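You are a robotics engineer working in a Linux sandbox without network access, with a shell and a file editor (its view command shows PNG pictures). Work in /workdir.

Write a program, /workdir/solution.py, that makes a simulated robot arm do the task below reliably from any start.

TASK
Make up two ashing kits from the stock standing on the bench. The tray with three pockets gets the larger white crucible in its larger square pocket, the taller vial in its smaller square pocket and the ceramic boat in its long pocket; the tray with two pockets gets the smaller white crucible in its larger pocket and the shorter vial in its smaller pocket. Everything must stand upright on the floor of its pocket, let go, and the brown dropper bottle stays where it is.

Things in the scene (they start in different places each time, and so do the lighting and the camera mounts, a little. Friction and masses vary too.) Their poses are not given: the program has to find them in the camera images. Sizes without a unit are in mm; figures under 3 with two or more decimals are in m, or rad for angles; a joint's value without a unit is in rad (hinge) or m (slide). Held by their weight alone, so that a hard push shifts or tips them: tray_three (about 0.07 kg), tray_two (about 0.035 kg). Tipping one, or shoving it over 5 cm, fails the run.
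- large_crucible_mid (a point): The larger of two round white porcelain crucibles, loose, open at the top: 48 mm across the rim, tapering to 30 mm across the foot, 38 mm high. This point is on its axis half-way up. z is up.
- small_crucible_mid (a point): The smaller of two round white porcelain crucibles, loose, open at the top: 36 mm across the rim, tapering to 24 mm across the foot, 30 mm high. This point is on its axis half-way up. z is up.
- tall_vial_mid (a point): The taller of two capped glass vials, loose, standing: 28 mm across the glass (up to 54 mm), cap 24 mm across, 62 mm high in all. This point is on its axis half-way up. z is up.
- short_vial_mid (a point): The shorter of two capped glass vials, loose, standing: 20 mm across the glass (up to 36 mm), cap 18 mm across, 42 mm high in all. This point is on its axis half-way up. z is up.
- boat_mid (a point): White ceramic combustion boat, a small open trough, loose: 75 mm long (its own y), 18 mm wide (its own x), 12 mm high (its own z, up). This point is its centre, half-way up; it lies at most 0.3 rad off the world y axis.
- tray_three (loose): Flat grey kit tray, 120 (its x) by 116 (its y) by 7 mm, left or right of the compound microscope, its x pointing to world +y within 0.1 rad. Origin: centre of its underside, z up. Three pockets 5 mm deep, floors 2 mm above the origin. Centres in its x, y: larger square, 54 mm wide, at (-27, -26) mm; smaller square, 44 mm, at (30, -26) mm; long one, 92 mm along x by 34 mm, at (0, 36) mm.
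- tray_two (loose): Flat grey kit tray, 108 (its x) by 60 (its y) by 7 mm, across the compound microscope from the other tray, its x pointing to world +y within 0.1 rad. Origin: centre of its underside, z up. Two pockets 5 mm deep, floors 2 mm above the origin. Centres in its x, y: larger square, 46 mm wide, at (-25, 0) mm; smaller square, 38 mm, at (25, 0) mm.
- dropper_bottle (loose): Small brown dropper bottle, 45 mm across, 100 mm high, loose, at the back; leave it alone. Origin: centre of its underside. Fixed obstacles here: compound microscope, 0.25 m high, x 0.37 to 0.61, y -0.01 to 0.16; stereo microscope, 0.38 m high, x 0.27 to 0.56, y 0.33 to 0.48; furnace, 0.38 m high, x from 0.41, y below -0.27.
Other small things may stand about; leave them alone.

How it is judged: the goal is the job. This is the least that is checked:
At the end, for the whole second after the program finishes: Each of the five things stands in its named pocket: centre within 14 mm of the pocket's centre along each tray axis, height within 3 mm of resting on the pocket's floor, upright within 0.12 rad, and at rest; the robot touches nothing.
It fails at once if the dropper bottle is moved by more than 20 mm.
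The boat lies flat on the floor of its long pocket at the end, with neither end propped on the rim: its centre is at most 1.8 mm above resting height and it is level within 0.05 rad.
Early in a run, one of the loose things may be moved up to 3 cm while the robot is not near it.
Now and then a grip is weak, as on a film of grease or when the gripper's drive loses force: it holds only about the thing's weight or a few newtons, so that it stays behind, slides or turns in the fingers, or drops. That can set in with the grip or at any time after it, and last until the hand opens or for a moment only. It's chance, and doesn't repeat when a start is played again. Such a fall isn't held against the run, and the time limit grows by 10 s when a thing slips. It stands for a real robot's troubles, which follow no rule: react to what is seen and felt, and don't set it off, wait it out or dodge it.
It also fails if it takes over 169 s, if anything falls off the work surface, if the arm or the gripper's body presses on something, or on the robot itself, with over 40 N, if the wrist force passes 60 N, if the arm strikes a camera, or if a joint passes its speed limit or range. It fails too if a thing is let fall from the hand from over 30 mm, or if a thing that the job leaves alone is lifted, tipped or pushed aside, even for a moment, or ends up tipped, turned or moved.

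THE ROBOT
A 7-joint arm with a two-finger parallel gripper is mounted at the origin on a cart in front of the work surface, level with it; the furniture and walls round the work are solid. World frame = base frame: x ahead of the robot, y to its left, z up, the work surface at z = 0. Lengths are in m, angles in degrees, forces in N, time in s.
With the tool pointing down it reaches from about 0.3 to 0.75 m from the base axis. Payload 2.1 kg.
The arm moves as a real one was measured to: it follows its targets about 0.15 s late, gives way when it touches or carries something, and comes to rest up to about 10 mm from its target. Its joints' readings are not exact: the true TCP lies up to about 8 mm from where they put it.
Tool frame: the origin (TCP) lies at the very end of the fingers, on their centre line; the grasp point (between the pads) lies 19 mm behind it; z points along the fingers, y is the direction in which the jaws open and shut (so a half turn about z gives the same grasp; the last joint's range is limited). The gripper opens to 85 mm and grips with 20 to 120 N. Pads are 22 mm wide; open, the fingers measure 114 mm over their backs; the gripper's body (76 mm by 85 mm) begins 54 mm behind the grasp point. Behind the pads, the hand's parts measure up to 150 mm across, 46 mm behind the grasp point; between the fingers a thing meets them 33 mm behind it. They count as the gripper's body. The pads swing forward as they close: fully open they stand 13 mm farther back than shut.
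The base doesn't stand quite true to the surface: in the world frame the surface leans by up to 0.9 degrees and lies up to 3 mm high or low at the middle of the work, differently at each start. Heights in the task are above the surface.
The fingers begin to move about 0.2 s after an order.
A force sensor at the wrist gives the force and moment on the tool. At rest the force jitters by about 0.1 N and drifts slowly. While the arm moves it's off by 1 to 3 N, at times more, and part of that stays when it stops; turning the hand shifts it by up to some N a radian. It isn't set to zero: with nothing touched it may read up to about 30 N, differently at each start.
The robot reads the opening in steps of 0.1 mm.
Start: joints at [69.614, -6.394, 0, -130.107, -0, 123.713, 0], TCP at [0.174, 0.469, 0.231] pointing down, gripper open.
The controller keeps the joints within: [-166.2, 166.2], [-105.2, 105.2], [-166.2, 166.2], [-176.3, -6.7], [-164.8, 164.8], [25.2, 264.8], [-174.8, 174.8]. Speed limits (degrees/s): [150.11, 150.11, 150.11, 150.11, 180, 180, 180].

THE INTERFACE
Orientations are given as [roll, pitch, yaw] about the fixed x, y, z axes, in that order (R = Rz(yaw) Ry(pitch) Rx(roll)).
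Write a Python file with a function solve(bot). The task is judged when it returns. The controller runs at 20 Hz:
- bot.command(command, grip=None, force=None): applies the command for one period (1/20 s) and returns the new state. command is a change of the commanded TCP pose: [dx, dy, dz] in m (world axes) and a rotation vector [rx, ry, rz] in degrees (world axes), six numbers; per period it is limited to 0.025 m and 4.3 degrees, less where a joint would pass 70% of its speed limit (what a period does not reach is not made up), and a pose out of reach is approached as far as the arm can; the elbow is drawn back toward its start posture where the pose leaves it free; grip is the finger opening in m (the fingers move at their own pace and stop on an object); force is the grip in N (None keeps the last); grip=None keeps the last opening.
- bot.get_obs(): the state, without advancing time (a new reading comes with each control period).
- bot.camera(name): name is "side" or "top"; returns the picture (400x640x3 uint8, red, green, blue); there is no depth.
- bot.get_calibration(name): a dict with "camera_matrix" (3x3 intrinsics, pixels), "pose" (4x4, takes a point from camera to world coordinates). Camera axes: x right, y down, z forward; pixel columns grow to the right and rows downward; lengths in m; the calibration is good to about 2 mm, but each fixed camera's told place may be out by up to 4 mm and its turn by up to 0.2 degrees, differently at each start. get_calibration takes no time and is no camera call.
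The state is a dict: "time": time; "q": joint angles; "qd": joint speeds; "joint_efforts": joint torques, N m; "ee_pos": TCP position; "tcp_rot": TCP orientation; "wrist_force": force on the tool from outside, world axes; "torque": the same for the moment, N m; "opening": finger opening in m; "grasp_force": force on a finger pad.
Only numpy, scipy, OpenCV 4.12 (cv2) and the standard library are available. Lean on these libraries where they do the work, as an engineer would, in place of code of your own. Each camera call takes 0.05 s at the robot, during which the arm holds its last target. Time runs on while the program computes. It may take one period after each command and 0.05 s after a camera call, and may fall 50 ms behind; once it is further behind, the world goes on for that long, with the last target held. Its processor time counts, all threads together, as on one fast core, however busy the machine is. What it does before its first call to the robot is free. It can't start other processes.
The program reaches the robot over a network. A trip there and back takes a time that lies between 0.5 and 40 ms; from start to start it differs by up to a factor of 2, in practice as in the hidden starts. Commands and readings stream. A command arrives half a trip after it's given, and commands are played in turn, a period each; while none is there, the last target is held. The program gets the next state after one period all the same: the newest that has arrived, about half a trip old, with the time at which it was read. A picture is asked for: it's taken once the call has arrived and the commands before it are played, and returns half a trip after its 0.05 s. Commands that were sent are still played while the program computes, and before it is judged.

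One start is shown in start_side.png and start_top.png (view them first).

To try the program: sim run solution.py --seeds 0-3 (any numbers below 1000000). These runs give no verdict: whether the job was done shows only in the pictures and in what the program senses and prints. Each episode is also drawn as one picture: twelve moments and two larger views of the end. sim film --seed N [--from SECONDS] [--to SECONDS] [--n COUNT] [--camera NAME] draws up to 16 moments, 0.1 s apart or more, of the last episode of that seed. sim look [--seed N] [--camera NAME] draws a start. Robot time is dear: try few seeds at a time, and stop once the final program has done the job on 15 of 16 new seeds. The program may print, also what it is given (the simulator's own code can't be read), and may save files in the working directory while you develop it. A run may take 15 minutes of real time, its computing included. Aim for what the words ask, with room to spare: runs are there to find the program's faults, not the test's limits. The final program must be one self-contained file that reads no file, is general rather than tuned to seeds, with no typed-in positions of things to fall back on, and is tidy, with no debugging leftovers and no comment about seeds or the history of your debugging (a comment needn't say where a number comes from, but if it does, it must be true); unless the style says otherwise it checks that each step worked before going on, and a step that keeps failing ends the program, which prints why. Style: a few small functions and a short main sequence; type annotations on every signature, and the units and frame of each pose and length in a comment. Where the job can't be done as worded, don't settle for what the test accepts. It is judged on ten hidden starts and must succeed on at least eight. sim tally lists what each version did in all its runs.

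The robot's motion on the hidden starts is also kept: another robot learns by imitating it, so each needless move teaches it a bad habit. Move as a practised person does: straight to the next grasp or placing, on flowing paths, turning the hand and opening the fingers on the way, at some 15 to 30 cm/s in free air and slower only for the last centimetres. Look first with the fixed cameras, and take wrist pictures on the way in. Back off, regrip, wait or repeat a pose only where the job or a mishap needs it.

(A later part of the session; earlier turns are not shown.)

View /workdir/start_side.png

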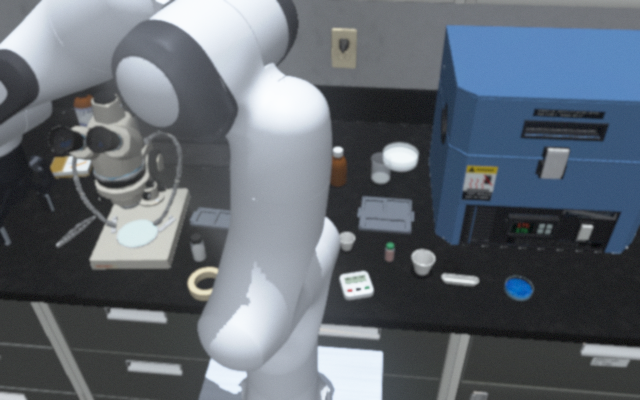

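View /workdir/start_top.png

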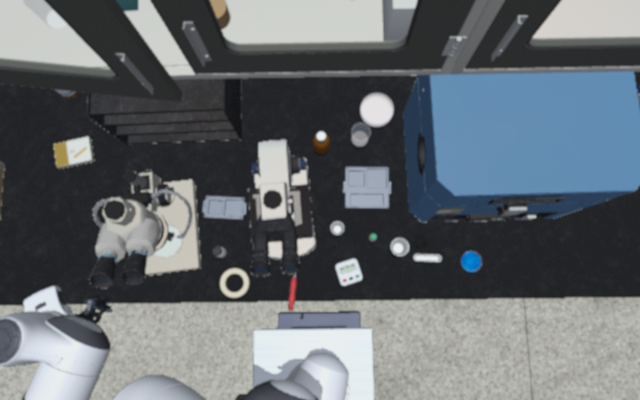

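```bash
cd /workdir; cat > pics.py <<'E'
import pickle,sys,cv2,numpy as np
d=pickle.load(open(f'data/rec_{sys.argv[1]}.pkl','rb'));cam=sys.argv[2]
P=[p for p in d['pics'] if p[0]==cam];t0=float(sys.argv[3]) if len(sys.argv)>3 else 0;t1=float(sys.argv[4]) if len(sys.argv)>4 else 999
P=[p for p in P if t0<=p[3]['time']<=t1][-12:];ims=[]
for n,im,a,b in P:
    im=cv2.resize(im[140:320,170:490,::-1],None,fx=2,fy=2,interpolation=cv2.INTER_CUBIC);cv2.putText(im,f"{b['time']:.1f}",(5,20),0,.7,(0,255,255),2);ims.append(im)
ims+=[ims[0]*0]*(-len(ims)%3);cv2.imwrite(sys.argv[5] if len(sys.argv)>5 else 'm.png',np.vstack([np.hstack(ims[i:i+3]) for i in range(0,len(ims),3)]))
E
cat > lg.py <<'E'
import pickle,sys,numpy as np
np.set_printoptions(precision=1,suppress=True,linewidth=220)
d=pickle.load(open(f'data/rec_{sys.argv[1]}.pkl','rb'));k=int(sys.argv[4]) if len(sys.argv)>4 else 1
for c,g,o in [l for l in d['log'] if float(sys.argv[2])<=l[2]['time']<=float(sys.argv[3])][::k]:
    print('%.2f'%o['time'],np.array(c[:3])*1000,np.array(o['ee_pos'])*1000,np.array(o['tcp_rot']),'F',np.array(o['wrist_force']),'g %.0f %.1f %.1f'%(g*1000,o['opening']*1000,o['grasp_force']),np.array(o['joint_efforts'])[:4])
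E
python3 pics.py 1 top 20; python3 pics.py 0 side 0 99 m2.png; python3 lg.py 0 24 27.2; echo; python3 lg.py 1 4.5 10.6
```

View /workdir/m.png

View /workdir/m2.png

View /workdir/pics/film_22_1.png

```text
24.00 [-0.   0.   9.9] [ 507.4 -154.8   10.3] [179.5  -8.2  85.3] F [  2.6   7.5 -14. ] g 30 22.2 30.8 [ -1.4 -43.7   0.7  20.2]
24.05 [-0.1  0.  11.2] [ 509.5 -155.8   12.9] [179.2  -8.   85.2] F [  2.3   8.2 -14.8] g 30 22.2 30.8 [ -1.4 -45.2   0.7  20.8]
24.10 [-0.1  0.1 12. ] [ 512.5 -157.2   17.9] [178.8  -7.8  85.2] F [  3.    8.  -14.7] g 30 22.2 30.8 [ -1.3 -45.9   0.7  21.1]
24.15 [-0.4  0.3 12.1] [ 515.6 -158.2   25.4] [178.3  -7.6  85.2] F [  2.8   7.6 -14.4] g 52 22.2 30.8 [ -1.4 -45.9   0.4  21.4]
24.20 [-0.9  0.8 11.5] [ 518.2 -158.5   35.6] [178.   -7.5  85.2] F [  3.4   7.4 -14.3] g 52 22.2 30.8 [ -1.6 -44.9   0.   21.3]
24.25 [-1.8  1.9 10.4] [ 520.1 -158.3   47.9] [177.8  -7.6  85.2] F [  4.5   7.6 -13.7] g 52 22.2 30.8 [ -1.7 -43.1  -0.2  20.9]
24.30 [-3.   3.5  8.6] [ 521.1 -157.8   61.7] [177.7  -7.7  85.2] F [  4.4   7.4 -13.5] g 52 22.2 30.8 [ -1.6 -40.7  -0.1  20.2]
24.35 [-4.4  5.3  6.4] [ 520.9 -156.8   75.8] [177.7  -7.8  85.3] F [  3.2   7.  -11.3] g 52 22.2 30.8 [ -1.4 -38.    0.1  18.9]
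24.40 [-5.7  7.1  4.1] [ 519.6 -155.    89.2] [177.8  -8.1  85.5] F [  3.9   7.2 -11.9] g 52 22.2 30.8 [ -1.1 -35.5   0.6  17.5]
24.45 [-6.9  8.6  2.2] [ 516.8 -152.2  100.6] [178.   -8.5  85.7] F [  3.2   6.1 -10.5] g 52 22.2 30.8 [ -0.6 -33.4   1.6  16.5]
24.50 [-7.6  9.7  0.9] [ 511.9 -148.3  109. ] [178.4  -8.9  85.9] F [  3.9   5.4 -10.8] g 52 22.2 30.8 [ -0.1 -32.1   2.1  16.3]
24.55 [-8.  10.3  0.1] [ 505.  -142.7  114.1] [178.9  -9.3  86.4] F [  4.1   6.1 -10.3] g 52 22.2 30.8 [ -0.1 -31.5   2.1  16.7]
24.60 [-8.  10.5 -0.1] [ 496.7 -135.3  115.9] [179.6  -9.9  87.3] F [  3.5   6.3 -10.1] g 52 22.2 30.8 [ -0.2 -31.7   1.9  17.5]
24.65 [-9.  11.2 -0.4] [ 487.8 -125.9  115.4] [-179.9  -10.7   88.3] F [  2.6   7.2 -11.7] g 52 22.2 30.8 [ -0.4 -32.2   1.3  18.6]
24.70 [-8.3 10.7 -0.5] [ 478.7 -115.4  113.6] [-179.4  -11.8   89.5] F [  2.5   7.1 -12.2] g 52 22.2 30.8 [ -0.5 -32.8   0.9  19.3]
24.75 [-7.2  9.5 -0.7] [ 469.5 -104.3  111.2] [-179.   -13.    90.8] F [  2.1   6.8 -13.1] g 52 22.2 30.8 [ -0.6 -33.1   0.6  19.8]
24.80 [-5.9  7.9 -1.2] [460.4 -93.3 108.9] [-178.7  -14.3   92.2] F [  1.6   7.3 -12.8] g 52 22.2 30.8 [ -0.5 -33.1   0.3  20.2]
24.85 [-4.3  5.9 -1.8] [451.8 -82.9 107.1] [-178.5  -15.6   93.6] F [  3.2   7.9 -13.7] g 52 22.2 30.8 [ -0.5 -32.5   0.   20.4]
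24.90 [-2.7  4.  -2.5] [444.  -73.7 105.9] [-178.5  -16.8   95. ] F [  2.1   8.5 -13.1] g 52 22.2 30.8 [ -0.3 -31.5  -0.2  20.3]
24.95 [-1.3  2.3 -3.3] [437.5 -66.  105.1] [-178.7  -17.8   96.2] F [  2.2   8.3 -12.9] g 52 22.2 30.8 [ -0.3 -30.4  -0.3  20.1]
25.00 [-0.3  1.1 -4. ] [433.1 -62.6 104.4] [-178.9  -18.3   96.9] F [  5.2  -3.1 -14. ] g 52 22.2 30.2 [  1.9 -28.7   2.3  18.2]
25.11 [ 0.4  0.9 -5.3] [430.2 -63.5 103.8] [-179.8  -19.    97.6] F [  6.1  -2.8 -13.1] g 52 22.2 30.1 [  4.  -27.2   4.4  16.1]
25.16 [ 0.1  1.3 -5.2] [429.4 -63.5 103.1] [179.9 -19.3  97.8] F [  5.9  -3.6 -12.4] g 52 22.2 30.1 [  4.4 -26.3   4.8  15.8]
25.21 [-0.2  1.5 -4.9] [429.1 -63.4 102.2] [179.7 -19.4  98. ] F [  6.2  -4.3 -11.4] g 52 22.2 30.1 [  4.7 -24.5   5.   15. ]
25.26 [-0.4  1.5 -4.6] [428.  -62.6 100.5] [179.5 -19.5  98.3] F [  6.2  -3.5 -11.4] g 52 22.2 30.5 [  5.1 -23.8   5.3  15.2]
25.31 [-0.4  1.4 -4.1] [426.2 -61.4  97.7] [179.5 -19.8  98.5] F [  2.9  -1.9 -10.3] g 52 22.2 31.6 [  5.4 -23.8   5.4  15.5]
25.36 [-0.2  1.2 -3.7] [423.9 -59.4  93.7] [179.6 -20.1  98.8] F [  3.   -0.6 -11.4] g 52 22.2 34.0 [  5.2 -24.5   5.2  16.3]
25.41 [ 0.2  0.9 -3.3] [422.2 -57.4  88.9] [179.7 -20.3  98.9] F [  4.   -0.5 -12.6] g 52 22.2 36.0 [  5.  -25.6   5.1  16.7]
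25.46 [ 0.6  0.6 -3. ] [421.2 -55.3  83.9] [179.7 -20.4  99.1] F [  2.7  -1.6 -11. ] g 52 22.2 44.4 [  4.7 -26.4   4.8  16.8]
25.51 [ 0.8  0.4 -2.9] [421.1 -54.3  79.4] [179.8 -20.5  99.1] F [  3.2  -3.8 -10.8] g 52 22.2 45.9 [  5.2 -26.6   5.5  16.4]
25.56 [ 0.9  0.2 -2.9] [421.3 -54.2  75.6] [179.8 -20.4  99.1] F [  3.3  -2.9 -10.8] g 52 22.2 45.6 [  5.5 -26.9   5.8  16.6]
25.61 [ 0.8  0.2 -2.9] [421.2 -53.7  72.2] [179.9 -20.4  99.1] F [  3.   -1.9 -12.1] g 52 22.2 35.3 [  5.1 -27.4   5.4  17.2]
25.66 [ 0.8  0.1 -2.9] [421.1 -52.8  68.7] [180.  -20.4  99.2] F [  3.1  -0.8 -12.3] g 52 22.2 39.8 [  4.8 -27.7   5.2  17.4]
25.71 [ 0.8 -0.  -2.9] [421.3 -51.7  65.6] [-180.   -20.4   99.2] F [  1.9  -2.1 -10.5] g 52 22.2 44.3 [  4.6 -27.7   5.   17.4]
25.76 [ 0.7 -0.2 -2.9] [421.8 -51.4  62.9] [-180.   -20.2   99.2] F [ 2.4 -2.  -9.8] g 52 22.2 44.5 [  4.8 -27.3   5.2  17.2]
25.81 [ 0.6 -0.2 -2.9] [422.4 -51.6  60.6] [180.  -20.1  99.2] F [  2.5  -2.2 -10.3] g 52 22.2 43.7 [  4.9 -27.    5.4  16.9]
25.86 [ 0.5 -0.2 -2.9] [423.  -51.7  58.5] [179.9 -20.1  99.3] F [  2.7  -1.7 -10.3] g 52 22.2 43.0 [  4.9 -26.9   5.4  16.8]
25.91 [ 0.5 -0.2 -2.8] [423.5 -51.8  56.2] [179.9 -20.   99.3] F [  2.7  -1.5 -10.1] g 52 22.2 42.8 [  4.8 -26.9   5.4  16.6]
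25.96 [ 0.4 -0.2 -2.7] [424.  -51.7  53.9] [179.9 -20.   99.3] F [  2.8  -0.8 -10.2] g 52 22.2 40.6 [  4.6 -27.    5.1  16.6]
26.01 [ 0.3 -0.2 -2.4] [423.6 -49.9  51.1] [180.  -20.3  99.5] F [  2.3   5.2 -11.5] g 52 22.2 31.1 [  2.9 -28.1   3.3  17.6]
26.06 [ 0.4 -0.5 -1.9] [422.5 -45.5  47.8] [-179.8  -20.7   99.9] F [  1.9   6.6 -12. ] g 52 22.2 31.3 [  1.  -29.1   1.3  18.4]
26.11 [ 0.5 -1.1 -1.4] [421.8 -41.2  44.4] [-179.6  -21.   100.2] F [  2.9   7.3 -12.1] g 52 22.2 31.3 [ -0.4 -29.9   0.   18.7]
26.16 [ 0.6 -1.8 -0.9] [421.8 -38.5  41.3] [-179.5  -21.1  100.3] F [  3.    7.6 -13.4] g 52 22.2 31.3 [ -1.1 -30.4  -0.6  18.7]
26.21 [ 0.6 -2.2 -0.5] [422.3 -37.5  38.6] [-179.5  -21.   100.4] F [  2.5   7.9 -13.1] g 52 22.2 31.3 [ -1.2 -30.8  -0.6  18.6]
26.26 [ 0.6 -2.3 -0.2] [423.2 -38.2  36.6] [-179.5  -20.9  100.4] F [  2.4   7.1 -12.8] g 52 22.2 31.3 [ -1.2 -31.1  -0.5  18.4]
26.31 [ 0.4 -2.2 -0. ] [424.5 -39.4  35.2] [-179.6  -20.8  100.3] F [  2.7   7.5 -13. ] g 52 22.2 31.3 [ -1.7 -31.1  -0.9  18.2]
26.36 [ 0.2 -2.   0. ] [425.7 -41.   34.5] [-179.7  -20.6  100.2] F [  2.6   7.  -12.7] g 52 22.2 31.3 [ -1.9 -31.1  -1.   18. ]
26.41 [ 0.  -1.8  0. ] [426.9 -42.9  34.2] [-179.8  -20.5  100.1] F [  3.1   7.1 -12.6] g 52 22.2 31.3 [ -1.9 -30.9  -1.   17.9]
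26.46 [0. 0. 0.] [427.7 -45.   34.3] [-180.   -20.4   99.9] F [  2.8   7.4 -12.4] g 0 22.2 31.3 [ -1.7 -30.6  -0.8  17.7]
26.63 [ 0. -0.  0.] [428.4 -50.3  34.7] [179.9 -20.2  99.4] F [  2.4   7.1 -12.5] g 0 22.2 31.3 [ -0.6 -30.6   0.2  17.7]
26.68 [ 0.1 -0.1 -0.1] [428.4 -50.5  34.7] [179.9 -20.2  99.4] F [  2.5   7.2 -12.5] g 0 22.2 31.3 [ -0.9 -30.6   0.1  17.7]
26.73 [ 0.2 -0.1  0.6] [428.4 -50.5  34.7] [179.9 -20.2  99.4] F [  2.5   7.2 -12.6] g 0 22.2 31.3 [ -0.9 -30.6   0.1  17.8]
26.78 [ 0.4 -0.1  2. ] [428.4 -50.5  34.7] [179.9 -20.2  99.4] F [  2.7   7.4 -12.5] g 0 22.2 31.3 [ -0.9 -30.7   0.1  17.9]
26.83 [ 0.5 -0.1  4. ] [428.5 -50.5  34.7] [179.9 -20.2  99.4] F [  2.2   7.2 -12.8] g 0 20.6 6.3 [ -1.  -31.2   0.1  18.2]
26.88 [ 0.5 -0.1  6.5] [428.9 -50.6  34.9] [179.8 -20.2  99.4] F [  2.    7.5 -12.1] g 0 16.4 30.5 [ -1.  -32.2   0.   18.4]
26.93 [ 0.4 -0.1  8.9] [430.2 -51.   35.6] [179.7 -20.1  99.4] F [  2.2   7.6 -12.3] g 0 16.4 30.1 [ -1.  -33.8  -0.   18.8]
26.98 [ 0.1 -0.2 11. ] [432.6 -51.6  36.9] [179.5 -20.   99.5] F [  1.6   6.8 -12.7] g 0 16.4 30.2 [ -1.  -35.8  -0.1  19.2]
27.03 [-0.4 -0.4 12.2] [436.  -52.5  39.6] [179.  -19.8  99.7] F [  2.3   6.7 -12.8] g 0 16.4 30.2 [ -1.  -37.4  -0.2  19.6]
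27.08 [-1.3 -1.1 12.3] [439.7 -53.   44.6] [178.5 -19.7  99.8] F [  3.4   6.7 -13.4] g 0 16.4 30.2 [ -1.2 -38.5  -0.6  20.2]
27.13 [-2.6 -2.2 11.4] [443.1 -52.9  52.4] [178.1 -19.8 100. ] F [  3.2   7.4 -13.4] g 0 16.4 30.2 [ -1.6 -38.6  -0.9  20.3]
27.18 [-4.1 -3.8  9.9] [445.8 -52.9  63. ] [177.8 -19.8 100.1] F [  2.7   7.  -12.5] g 0 16.4 30.2 [ -2.1 -37.4  -1.4  19.9]

4.52 [ 0.7 -0.7 -6.3] [ 321.9 -294.4  117.9] [178.1   1.7 108.2] F [ 1.6 -6.9 -2.8] g 60 60.0 0.0 [  2.6 -11.5   5.7  19.9]
4.57 [ 0.5 -0.2 -6. ] [ 323.6 -300.6  110.6] [178.6   1.7 108.1] F [ 2.  -7.2 -2.7] g 60 60.0 0.0 [  2.2 -13.3   5.2  19.4]
4.62 [ 0.3  0.  -5.8] [ 325.5 -305.3  103.5] [179.2   1.8 108.1] F [ 1.9 -7.1 -2.8] g 60 60.0 0.0 [  1.7 -15.    4.4  19. ]
4.67 [-0.   0.  -5.6] [ 327.5 -308.1   96.6] [179.9   2.  108.2] F [ 2.  -7.8 -3.6] g 60 60.0 0.0 [  0.4 -16.4   3.   18.8]
4.72 [-0.3  0.3 -5.4] [ 329.8 -308.9   89.6] [-179.4    2.1  108.4] F [ 2.3 -7.2 -3. ] g 60 60.0 0.0 [ -1.3 -17.5   1.2  18.7]
4.77 [-0.7  0.4 -5.2] [ 331.8 -308.6   82.8] [-178.8    2.3  108.5] F [ 2.6 -6.4 -3.1] g 60 60.0 0.0 [ -2.5 -18.5  -0.6  18.6]
4.82 [-1.   0.3 -4.9] [ 333. -308.   76.] [-178.3    2.4  108.6] F [ 2.4 -5.6 -3.4] g 60 60.0 0.0 [ -3.2 -19.4  -2.   18.5]
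4.93 [-1.1  0.1 -5.3] [ 331.9 -307.9   61.5] [-177.6    2.4  108.7] F [ 1.9 -5.6 -3.9] g 60 60.0 0.0 [ -2.2 -22.2  -3.4  18.9]
4.98 [-0.6  0.1 -5.2] [ 330.2 -309.2   56.9] [-177.4    2.4  108.6] F [ 1.5 -6.3 -3.2] g 60 60.0 0.0 [ -1.9 -22.6  -2.6  18.6]
5.03 [-0.1  0.2 -4.9] [ 329.  -310.4   53.5] [-177.3    2.4  108.6] F [ 1.6 -6.1 -3.2] g 60 60.0 0.0 [ -1.9 -21.9  -2.1  17.4]
5.08 [ 0.4  0.3 -4.5] [ 328.3 -311.3   50.5] [-177.6    2.4  108.4] F [ 1.4 -5.7 -3.1] g 60 60.0 0.0 [ -1.5 -21.4  -1.7  16.5]
5.13 [ 0.7  0.4 -4. ] [ 328.2 -311.8   47.6] [-178.     2.2  108.3] F [ 2.  -6.1 -2.7] g 60 60.0 0.0 [ -1.1 -21.3  -1.6  16. ]
5.18 [ 0.8  0.5 -3.5] [ 328.3 -311.8   44.3] [-178.5    2.1  108.2] F [ 1.6 -6.3 -2.3] g 60 60.0 0.0 [ -0.8 -21.7  -1.5  16. ]
5.23 [ 0.7  0.5 -3.1] [ 328.6 -311.5   40.6] [-179.     2.   108.1] F [ 1.7 -5.5 -3.2] g 60 60.0 0.0 [ -0.5 -22.4  -1.6  16. ]
5.28 [ 0.5  0.5 -2.8] [ 329.  -310.9   36.8] [-179.4    1.9  108.1] F [ 1.2 -6.6 -3.4] g 60 60.0 0.0 [ -0.5 -23.3  -1.8  16.1]
5.33 [ 0.3  0.4 -2.6] [ 329.6 -310.2   32.9] [-179.7    1.8  108.1] F [ 1.1 -6.5 -3.1] g 60 60.0 0.0 [ -0.6 -24.1  -2.1  16.1]
5.38 [ 0.1  0.4 -2.6] [ 330.2 -309.4   29.1] [-179.9    1.8  108.1] F [ 1.3 -6.5 -3.8] g 60 60.0 0.0 [ -0.8 -24.8  -2.4  16.2]
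5.43 [ 0.1  0.2 -2.6] [ 330.6 -308.7   25.6] [179.9   1.8 108.1] F [ 1.7 -6.2 -3.8] g 60 60.0 0.0 [ -0.9 -25.4  -2.6  16.1]
5.48 [ 0.1  0.1 -2.4] [ 331.  -307.9   22.3] [179.8   1.8 108.1] F [ 1.6 -5.9 -3.2] g 60 60.0 0.0 [ -1.1 -25.8  -2.6  16.1]
5.53 [ 0.1 -0.  -2.2] [ 331.3 -307.4   19.4] [179.8   1.8 108.1] F [ 1.9 -6.  -2.9] g 60 60.0 0.0 [ -1.1 -26.1  -2.7  16. ]
5.58 [ 0.1 -0.1 -1.8] [ 331.4 -307.1   16.8] [179.7   1.9 108.1] F [ 1.9 -5.8 -3.3] g 60 60.0 0.0 [ -1.2 -26.4  -2.7  16. ]
5.63 [ 0.1 -0.2 -1.3] [ 331.5 -306.9   14.5] [179.7   1.9 108.1] F [ 1.9 -5.6 -3.1] g 60 60.0 0.0 [ -1.1 -26.7  -2.6  16.1]
5.68 [ 0.  -0.2 -0.8] [ 331.4 -306.8   12.4] [179.7   1.9 108.1] F [ 1.7 -5.9 -3.5] g 60 60.0 0.0 [ -1.1 -27.   -2.6  16.1]
5.73 [ 0.1 -0.2 -0.4] [ 331.3 -306.8   10.6] [179.7   2.  108.1] F [ 1.5 -5.6 -3.2] g 60 60.0 0.0 [ -1.  -27.3  -2.5  16.2]
5.78 [ 0.1 -0.2 -0.2] [ 331.2 -306.9    9.2] [179.7   2.  108.1] F [ 1.7 -5.9 -3.5] g 60 60.0 0.0 [ -1.  -27.6  -2.4  16.3]
5.83 [ 0.1 -0.2 -0. ] [ 331.3 -307.1    8.1] [179.6   2.  108. ] F [ 1.6 -6.  -3.2] g 60 60.0 0.0 [ -1.  -27.8  -2.4  16.3]
5.88 [ 0.1 -0.2  0. ] [ 331.6 -307.3    7.5] [179.6   2.1 108. ] F [ 1.5 -6.  -3.3] g 60 60.0 0.0 [ -1.  -27.8  -2.3  16.2]
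5.93 [ 0.  -0.1  0. ] [ 332.  -307.5    7.2] [179.5   2.1 108. ] F [ 1.6 -6.  -3.3] g 60 60.0 0.0 [ -1.  -27.8  -2.2  16. ]
5.98 [0. 0. 0.] [ 332.5 -307.7    7.2] [179.4   2.  107.9] F [ 1.1 -6.2 -3.1] g 0 60.0 0.0 [ -1.  -27.9  -2.1  16. ]
6.16 [-0.  -0.1  0. ] [ 333.8 -308.2    7.2] [179.2   2.  107.8] F [ 1.8 -6.  -3.3] g 0 58.7 0.0 [ -0.9 -28.1  -2.   15.8]
6.21 [-0.1 -0.2  0. ] [ 333.8 -308.3    7.1] [179.2   1.9 107.8] F [ 1.5 -6.  -3.1] g 0 51.7 0.0 [ -1.  -28.2  -1.9  15.9]
6.26 [-0.1 -0.5  0. ] [ 333.8 -308.2    7. ] [179.2   1.9 107.9] F [ 1.5 -5.9 -3.1] g 0 44.3 0.0 [ -1.2 -28.2  -1.9  15.9]
6.31 [-0.1 -0.7  0. ] [ 333.7 -308.3    6.9] [179.2   1.9 108. ] F [ 1.6 -5.9 -3.2] g 0 36.8 0.0 [ -1.3 -28.3  -2.   16. ]
6.36 [-0.2 -0.8  0. ] [ 334.1 -309.     7.1] [179.2   2.  108.1] F [ 1.6 -5.7 -2.1] g 0 33.2 29.7 [ -1.5 -28.   -1.9  15.2]
6.41 [-0.2 -0.8  0. ] [ 334.2 -309.6    7.2] [179.2   2.  108.2] F [ 1.7 -5.5 -2.1] g 0 33.2 29.8 [ -1.5 -28.3  -2.1  15.6]
6.46 [-0.1 -0.7  0. ] [ 334.1 -310.1    7.1] [179.2   2.  108.3] F [ 1.6 -5.3 -1.1] g 0 33.2 29.8 [ -1.5 -28.3  -2.1  15.6]
6.51 [-0.2 -0.5  0.5] [ 334.  -310.9    7.2] [179.2   2.  108.4] F [ 2.  -5.7 -2. ] g 0 33.2 29.8 [ -1.4 -28.4  -2.   15.6]
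6.56 [-0.2 -0.2  1.2] [ 333.7 -311.8    7.2] [179.2   2.1 108.5] F [ 1.8 -5.4 -1.7] g 0 33.2 29.8 [ -1.2 -28.6  -1.9  15.6]
6.61 [-0.1 -0.   2.6] [ 333.4 -312.7    7.2] [179.2   2.1 108.5] F [ 1.7 -5.7 -2.5] g 0 33.2 29.7 [ -1.  -29.   -1.8  15.8]
6.66 [-0.1  0.   4.6] [ 333.1 -313.6    7.2] [179.3   2.1 108.5] F [ 1.6 -6.  -3.1] g 0 33.2 29.7 [ -0.7 -29.8  -1.7  16. ]
6.71 [-0.1  0.   7.1] [ 332.6 -314.6    7.3] [179.4   2.1 108.6] F [ 1.  -6.4 -3.1] g 0 33.2 29.8 [ -0.5 -31.2  -1.7  16.5]
6.76 [-0.1  0.1  9.5] [ 332.7 -315.9    7.8] [179.5   2.3 108.6] F [ 1.3 -6.1 -3.8] g 0 33.2 29.8 [ -0.3 -33.1  -2.   17.1]
6.81 [-0.1  0.1 11.6] [ 333.6 -317.4    9.3] [179.7   2.5 108.7] F [ 1.  -5.8 -5.3] g 0 33.2 29.8 [ -0.4 -35.   -3.1  17.6]
6.86 [-0.1  0.3 13.1] [ 335.8 -319.3   12.6] [179.7   3.  108.7] F [ 1.6 -5.1 -5.3] g 0 33.2 29.8 [ -0.5 -36.3  -3.9  18.2]
6.91 [-0.2  0.9 13.4] [ 338.7 -321.5   18.5] [179.7   3.5 108.8] F [ 1.  -5.8 -5.8] g 0 33.2 29.8 [ -0.4 -37.1  -4.2  18.8]
6.96 [-0.3  2.1 12.6] [ 341.2 -323.3   27.1] [179.7   3.8 108.8] F [ 0.5 -5.2 -5.2] g 0 33.2 29.8 [ -0.2 -37.   -3.9  19.1]
7.01 [-0.4  3.9 11. ] [ 343.5 -324.8   38.5] [179.6   4.  108.9] F [ 1.2 -6.3 -5.4] g 0 33.2 29.8 [ -0.  -35.4  -2.9  18.8]
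7.06 [-0.5  6.2  8.8] [ 345.2 -325.3   52.1] [179.5   4.  108.8] F [ 2.2 -7.  -4.7] g 0 33.2 29.8 [  0.2 -32.9  -1.7  18. ]
7.11 [-0.6  8.7  6.3] [ 346.4 -324.    66.7] [179.4   3.9 108.8] F [ 1.3 -5.6 -3. ] g 0 33.2 29.8 [  0.4 -29.7  -0.4  16.7]
7.16 [-0.6 10.9  4. ] [ 347.  -320.7   81.1] [179.2   3.7 108.7] F [ 2.  -5.3 -2.3] g 0 33.2 29.8 [  0.9 -26.5   1.1  15.1]
7.21 [-0.6 12.6  2.1] [ 346.4 -315.2   93.8] [179.1   3.4 108.6] F [ 1.6 -7.7 -2.5] g 0 33.2 29.8 [  1.6 -23.9   2.7  14.3]
7.26 [-0.6 13.6  0.9] [ 344.8 -306.9  103.4] [179.1   3.  108.6] F [ 1.7 -8.7 -1.6] g 0 33.2 29.8 [  2.3 -21.9   3.8  14.4]
7.31 [-0.5 14.   0.3] [ 342.8 -295.6  109.5] [179.1   2.6 108.5] F [ 0.8 -8.7 -1.4] g 0 33.2 29.8 [  2.5 -20.9   4.1  15.1]
7.36 [-0.1 13.7  0.1] [ 340.9 -281.7  112.3] [179.2   2.3 108.5] F [-0.2 -7.3 -1.3] g 0 33.2 29.8 [  2.4 -20.6   3.8  16.3]
7.41 [ 0.9 12.8  0.1] [ 339.3 -266.2  112.8] [179.3   2.  108.6] F [ 1.  -7.6 -2.3] g 0 33.2 29.8 [  2.  -20.9   3.1  17.6]
7.46 [ 2.5 11.2  0.1] [ 338.  -250.2  111.7] [179.5   1.8 108.6] F [ 2.  -6.2 -1.9] g 0 33.2 29.8 [  1.5 -21.3   2.4  18.9]
7.51 [4.7 9.1 0.1] [ 337.1 -234.4  110.2] [179.7   1.6 108.7] F [ 1.  -6.5 -3.2] g 0 33.2 29.8 [  1.  -21.5   1.8  20. ]
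7.56 [7.1 6.7 0.2] [ 337.1 -219.8  109.1] [179.9   1.5 108.6] F [ 0.4 -5.4 -4.4] g 0 33.2 29.8 [  0.5 -21.2   1.3  20.8]
7.61 [9.5 4.4 0.2] [ 338.5 -207.2  108.9] [180.    1.5 108.4] F [ 0.5 -4.9 -4.9] g 0 33.2 29.8 [  0.2 -20.7   0.9  21.4]
7.66 [11.5  2.5  0.2] [ 341.8 -197.3  109.9] [179.9   1.6 108.1] F [-0.2 -5.4 -3.6] g 0 33.2 29.8 [  0.  -19.9   0.6  21.7]
7.71 [12.8  1.3  0.2] [ 347.  -190.1  111.7] [179.9   2.  107.7] F [ 0.8 -5.  -3.6] g 0 33.2 29.8 [ -0.  -19.3   0.5  22.2]
7.76 [13.4  0.7  0.1] [ 353.7 -185.3  114.2] [179.7   2.4 107. ] F [ 0.7 -6.2 -2.8] g 0 33.2 29.8 [  0.1 -18.3   0.6  22.9]
7.81 [13.7  0.6  0. ] [ 362.1 -182.5  117.6] [179.4   2.9 106.2] F [-0.2 -4.5 -2.6] g 0 33.2 29.8 [  0.2 -17.3   0.7  22.9]
7.86 [13.8  0.6 -0.1] [ 372.6 -181.3  121.6] [178.9   3.4 105.2] F [-0.3 -4.8 -3.6] g 0 33.2 29.8 [  0.6 -16.8   0.9  22.4]
7.91 [13.9  0.6 -0.3] [ 384.7 -181.2  125.2] [178.5   3.8 104.1] F [ 0.2 -6.  -1.9] g 0 33.2 29.8 [  0.9 -17.1   1.2  21.8]
7.96 [14.   0.6 -0.4] [ 397.9 -181.5  127.9] [178.   4. 103.] F [ 1.5 -4.9 -1.8] g 0 33.2 29.8 [  1.1 -18.1   1.4  21.4]
8.01 [14.   0.6 -0.5] [ 411.5 -181.7  129.3] [177.8   4.1 101.8] F [ 0.  -5.5 -1.7] g 0 33.2 29.8 [  1.2 -19.7   1.4  21.3]
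8.06 [14.   0.7 -0.6] [ 425.4 -181.6  129.3] [177.7   4.1 100.6] F [ 0.2 -4.6 -2.8] g 0 33.2 29.8 [  1.3 -21.8   1.4  21.3]
8.11 [14.9  0.8 -2.2] [ 439.5 -181.2  128.3] [177.7   4.   99.3] F [ 1.1 -5.9 -2.5] g 0 33.2 29.8 [  1.2 -23.9   1.2  21.4]
8.16 [14.1  0.8 -2.4] [ 453.8 -180.6  126.5] [177.8   3.9  98.1] F [ 2.2 -6.8 -3.3] g 0 33.2 29.8 [  1.1 -25.8   1.   21.7]
8.21 [12.6  0.7 -2.7] [ 468.2 -179.8  124.4] [178.    3.7  96.8] F [ 1.3 -5.1 -4.4] g 0 33.2 29.8 [  1.  -27.4   0.9  21.9]
8.26 [10.5  0.6 -3.1] [ 482.6 -178.9  121.9] [178.2   3.4  95.5] F [ 1.2 -6.4 -3.2] g 0 33.2 29.8 [  0.7 -29.1   0.6  21.6]
8.31 [ 7.9  0.4 -3.8] [ 496.6 -178.   119. ] [178.5   3.1  94.3] F [ 0.9 -5.3 -2.4] g 0 33.2 29.8 [  0.5 -30.7   0.3  20.9]
8.36 [ 5.2  0.3 -4.3] [ 509.8 -177.3  115.5] [178.9   2.8  93. ] F [ 1.7 -6.1 -3. ] g 0 33.2 29.8 [  0.2 -32.3   0.   20.1]
8.41 [ 2.9  0.1 -4.8] [ 521.3 -176.8  111.2] [179.3   2.5  92. ] F [ 3.7 -6.7 -2.1] g 0 33.2 29.8 [ -0.1 -33.8  -0.3  19.5]
8.46 [ 1.2  0.1 -4.9] [ 530.5 -176.5  105.9] [179.8   2.3  91.2] F [ 3.4 -6.2 -3.3] g 0 33.2 29.8 [ -0.3 -35.3  -0.5  19.1]
8.51 [ 0.1  0.  -4.9] [ 537.2 -176.7   99.9] [-179.8    2.    90.5] F [ 3.3 -6.4 -3.2] g 0 33.2 29.8 [ -0.4 -36.7  -0.4  19.1]
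8.56 [-0.5  0.1 -4.6] [ 541.4 -177.1   93.2] [-179.4    1.9   90.1] F [ 2.7 -5.9 -3.6] g 0 33.2 29.8 [ -0.2 -38.   -0.2  19.6]
8.61 [-0.7  0.2 -4.2] [ 543.1 -177.4   86.4] [-179.     1.7   89.8] F [ 2.4 -6.4 -4.3] g 0 33.2 29.8 [ -0.2 -39.2  -0.   20.4]
8.66 [-0.9  0.2 -4. ] [ 542.7 -177.2   80. ] [-178.5    1.5   89.6] F [ 1.8 -6.2 -4.3] g 0 33.2 29.8 [ -0.3 -39.9  -0.1  21. ]
8.71 [-0.8  0.2 -3.8] [ 541.2 -176.8   74.5] [-178.     1.4   89.5] F [ 1.9 -7.1 -4.4] g 0 33.2 29.8 [ -0.3 -40.1  -0.1  21.4]
8.76 [-0.5  0.1 -3.8] [ 539.4 -176.3   70.2] [-177.6    1.3   89.4] F [ 2.2 -6.5 -4.3] g 0 33.2 29.8 [ -0.4 -39.8  -0.   20.9]
8.88 [-0.   0.  -5.4] [ 537.2 -175.7   64. ] [-177.2    1.2   89.4] F [ 1.4 -6.9 -3.7] g 0 33.2 29.8 [ -0.5 -39.1   0.   19.9]
8.93 [-0.   0.2 -5.2] [ 536.9 -175.6   62.3] [-177.3    1.2   89.4] F [ 1.2 -6.3 -3.8] g 0 33.2 29.8 [ -0.4 -38.1   0.1  19.3]
8.97 [-0.1  0.3 -4.9] [ 536.9 -175.6   60.7] [-177.4    1.2   89.4] F [ 1.5 -6.9 -3.1] g 0 33.2 29.8 [ -0.4 -36.4   0.2  18.1]
9.03 [-0.1  0.5 -4.5] [ 536.9 -175.6   58.3] [-177.7    1.3   89.4] F [ 1.7 -7.  -2.9] g 0 33.2 29.8 [ -0.3 -35.6   0.4  17.7]
9.07 [-0.2  0.6 -4. ] [ 536.6 -175.4   54.7] [-178.     1.4   89.4] F [ 1.6 -6.7 -2.8] g 0 33.2 29.8 [ -0.2 -35.8   0.6  17.9]
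9.12 [-0.1  0.6 -3.5] [ 536.  -175.1   50. ] [-178.3    1.5   89.5] F [ 1.4 -6.4 -2.6] g 0 33.2 29.8 [ -0.  -36.5   0.7  18.3]
9.18 [-0.   0.5 -3.1] [ 535.3 -174.7   44.7] [-178.6    1.5   89.5] F [ 1.6 -6.4 -3.4] g 0 33.2 29.8 [  0.1 -37.5   0.8  18.8]
9.22 [ 0.1  0.3 -2.7] [ 534.6 -174.2   39.4] [-178.9    1.6   89.5] F [ 2.  -6.5 -3.5] g 0 33.2 29.8 [  0.1 -38.4   0.8  19.1]
9.28 [ 0.2  0.2 -2.5] [ 534.4 -173.5   34.6] [-179.2    1.7   89.6] F [ 1.2 -6.2 -3.7] g 0 33.2 29.8 [  0.  -39.    0.7  19.2]
9.32 [ 0.3  0.  -2.3] [ 534.4 -172.9   30.6] [-179.5    1.7   89.7] F [ 1.1 -6.4 -3.8] g 0 33.2 29.8 [ -0.1 -39.2   0.6  19.1]
9.38 [ 0.3 -0.  -2.1] [ 534.8 -172.4   27.5] [-179.8    1.8   89.7] F [ 0.9 -6.8 -3.8] g 0 33.2 29.8 [ -0.2 -39.1   0.5  18.9]
9.43 [ 0.2 -0.  -1.9] [ 535.3 -172.1   25.2] [-180.     1.8   89.8] F [ 1.2 -6.1 -3.7] g 0 33.2 29.8 [ -0.2 -38.8   0.5  18.6]
9.47 [ 0.1 -0.1 -1.6] [ 535.8 -171.9   23.4] [179.8   1.9  89.8] F [ 1.2 -6.4 -3.7] g 0 33.2 29.8 [ -0.2 -38.5   0.5  18.3]
9.53 [ 0.  -0.1 -1.4] [ 536.3 -171.9   21.9] [179.7   1.9  89.8] F [ 1.2 -6.4 -3.5] g 0 33.2 29.8 [ -0.2 -38.3   0.6  18.1]
9.57 [-0.  -0.1 -1.3] [ 536.6 -172.    20.6] [179.6   2.   89.8] F [ 1.6 -6.  -3. ] g 0 33.2 29.8 [ -0.2 -38.1   0.6  18. ]
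9.62 [-0.1 -0.1 -1.2] [ 536.8 -172.    19.4] [179.5   2.   89.8] F [ 1.4 -6.7 -3. ] g 0 33.2 29.8 [ -0.2 -38.1   0.6  18. ]
9.68 [-0.1 -0.1 -1.2] [ 536.8 -172.1   18.1] [179.5   2.   89.8] F [ 1.7 -6.5 -3.4] g 0 33.2 29.8 [ -0.2 -38.2   0.6  18.1]
9.72 [-0.1 -0.1 -1.2] [ 536.7 -172.    16.9] [179.5   2.   89.8] F [ 1.7 -6.7 -3.4] g 0 33.2 29.8 [ -0.2 -38.2   0.6  18.1]
9.78 [-0.1 -0.1 -1.2] [ 536.4 -171.9   15.7] [179.6   2.   89.8] F [ 1.3 -6.6 -3. ] g 0 33.2 29.8 [ -0.2 -38.3   0.6  18.2]
9.82 [-0.  -0.1 -1.2] [ 536.1 -171.9   14.6] [179.6   2.   89.8] F [ 1.6 -6.4 -3.1] g 0 33.2 29.8 [ -0.2 -38.2   0.6  18.3]
9.88 [-0.  -0.1 -1.2] [ 535.8 -171.8   13.5] [179.6   2.   89.8] F [ 1.6 -6.6 -3.1] g 0 33.2 29.8 [ -0.2 -38.3   0.6  18.4]
9.93 [ 0.  -0.1 -1.2] [ 535.4 -171.7   12.3] [179.7   1.9  89.9] F [ 1.3 -6.4 -3.5] g 0 33.2 29.8 [ -0.2 -38.3   0.6  18.5]
9.97 [ 0.1 -0.1 -1.2] [ 535.2 -171.6   11.3] [179.7   1.9  89.9] F [ 1.4 -6.4 -3.5] g 0 33.2 29.8 [ -0.2 -38.2   0.6  18.6]
10.03 [ 0.1 -0.1 -1.2] [ 535.1 -171.6   10.5] [179.7   1.9  89.9] F [-1.  -5.8  6.3] g 0 33.2 35.2 [ -0.2 -37.2   0.6  18.1]
10.07 [ 0.1 -0.1 -1.2] [ 535.5 -171.8   10.7] [179.7   1.9  89.9] F [ 1.4 -6.6 -0.2] g 0 33.2 31.2 [ -0.2 -36.7   0.6  17.7]
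10.12 [0.  0.  5.6] [ 535.5 -171.8   10.6] [179.7   1.9  89.9] F [ 0.7 -6.3  1.6] g 48 33.2 32.1 [ -0.2 -36.1   0.6  17.7]
10.29 [ 0. -0.  0.] [ 536.  -171.9   11. ] [179.7   2.   89.9] F [ 1.6 -6.5 -3.3] g 48 33.8 8.0 [ -0.2 -38.4   0.6  18.7]
10.34 [ 0.1 -0.   0. ] [ 536.  -171.9   11. ] [179.7   2.   89.9] F [ 1.6 -6.5 -3. ] g 48 40.3 0.0 [ -0.2 -38.3   0.6  18.7]
10.39 [ 0.2 -0.   0. ] [ 536.  -171.9   11. ] [179.7   2.   89.9] F [ 1.5 -6.5 -3.2] g 48 47.1 0.0 [ -0.2 -38.3   0.6  18.8]
10.44 [ 0.3 -0.1  0.2] [ 536.  -171.9   10.9] [179.7   2.   89.9] F [ 1.6 -6.5 -3. ] g 48 48.0 0.0 [ -0.2 -38.4   0.6  18.8]
10.49 [ 0.3 -0.1  0.9] [ 536.  -171.9   11. ] [179.7   2.   89.9] F [ 1.4 -6.5 -3.2] g 48 48.0 0.0 [ -0.2 -38.4   0.6  18.9]
10.54 [ 0.3 -0.1  2.2] [ 536.1 -172.    11. ] [179.6   2.   89.9] F [ 1.4 -6.5 -3.3] g 48 48.0 0.0 [ -0.2 -38.6   0.7  19. ]
10.59 [ 0.3 -0.1  4.2] [ 536.5 -172.    11.3] [179.6   2.   89.9] F [ 1.5 -6.4 -3.4] g 48 48.0 0.0 [ -0.2 -39.1   0.6  19.2]
```

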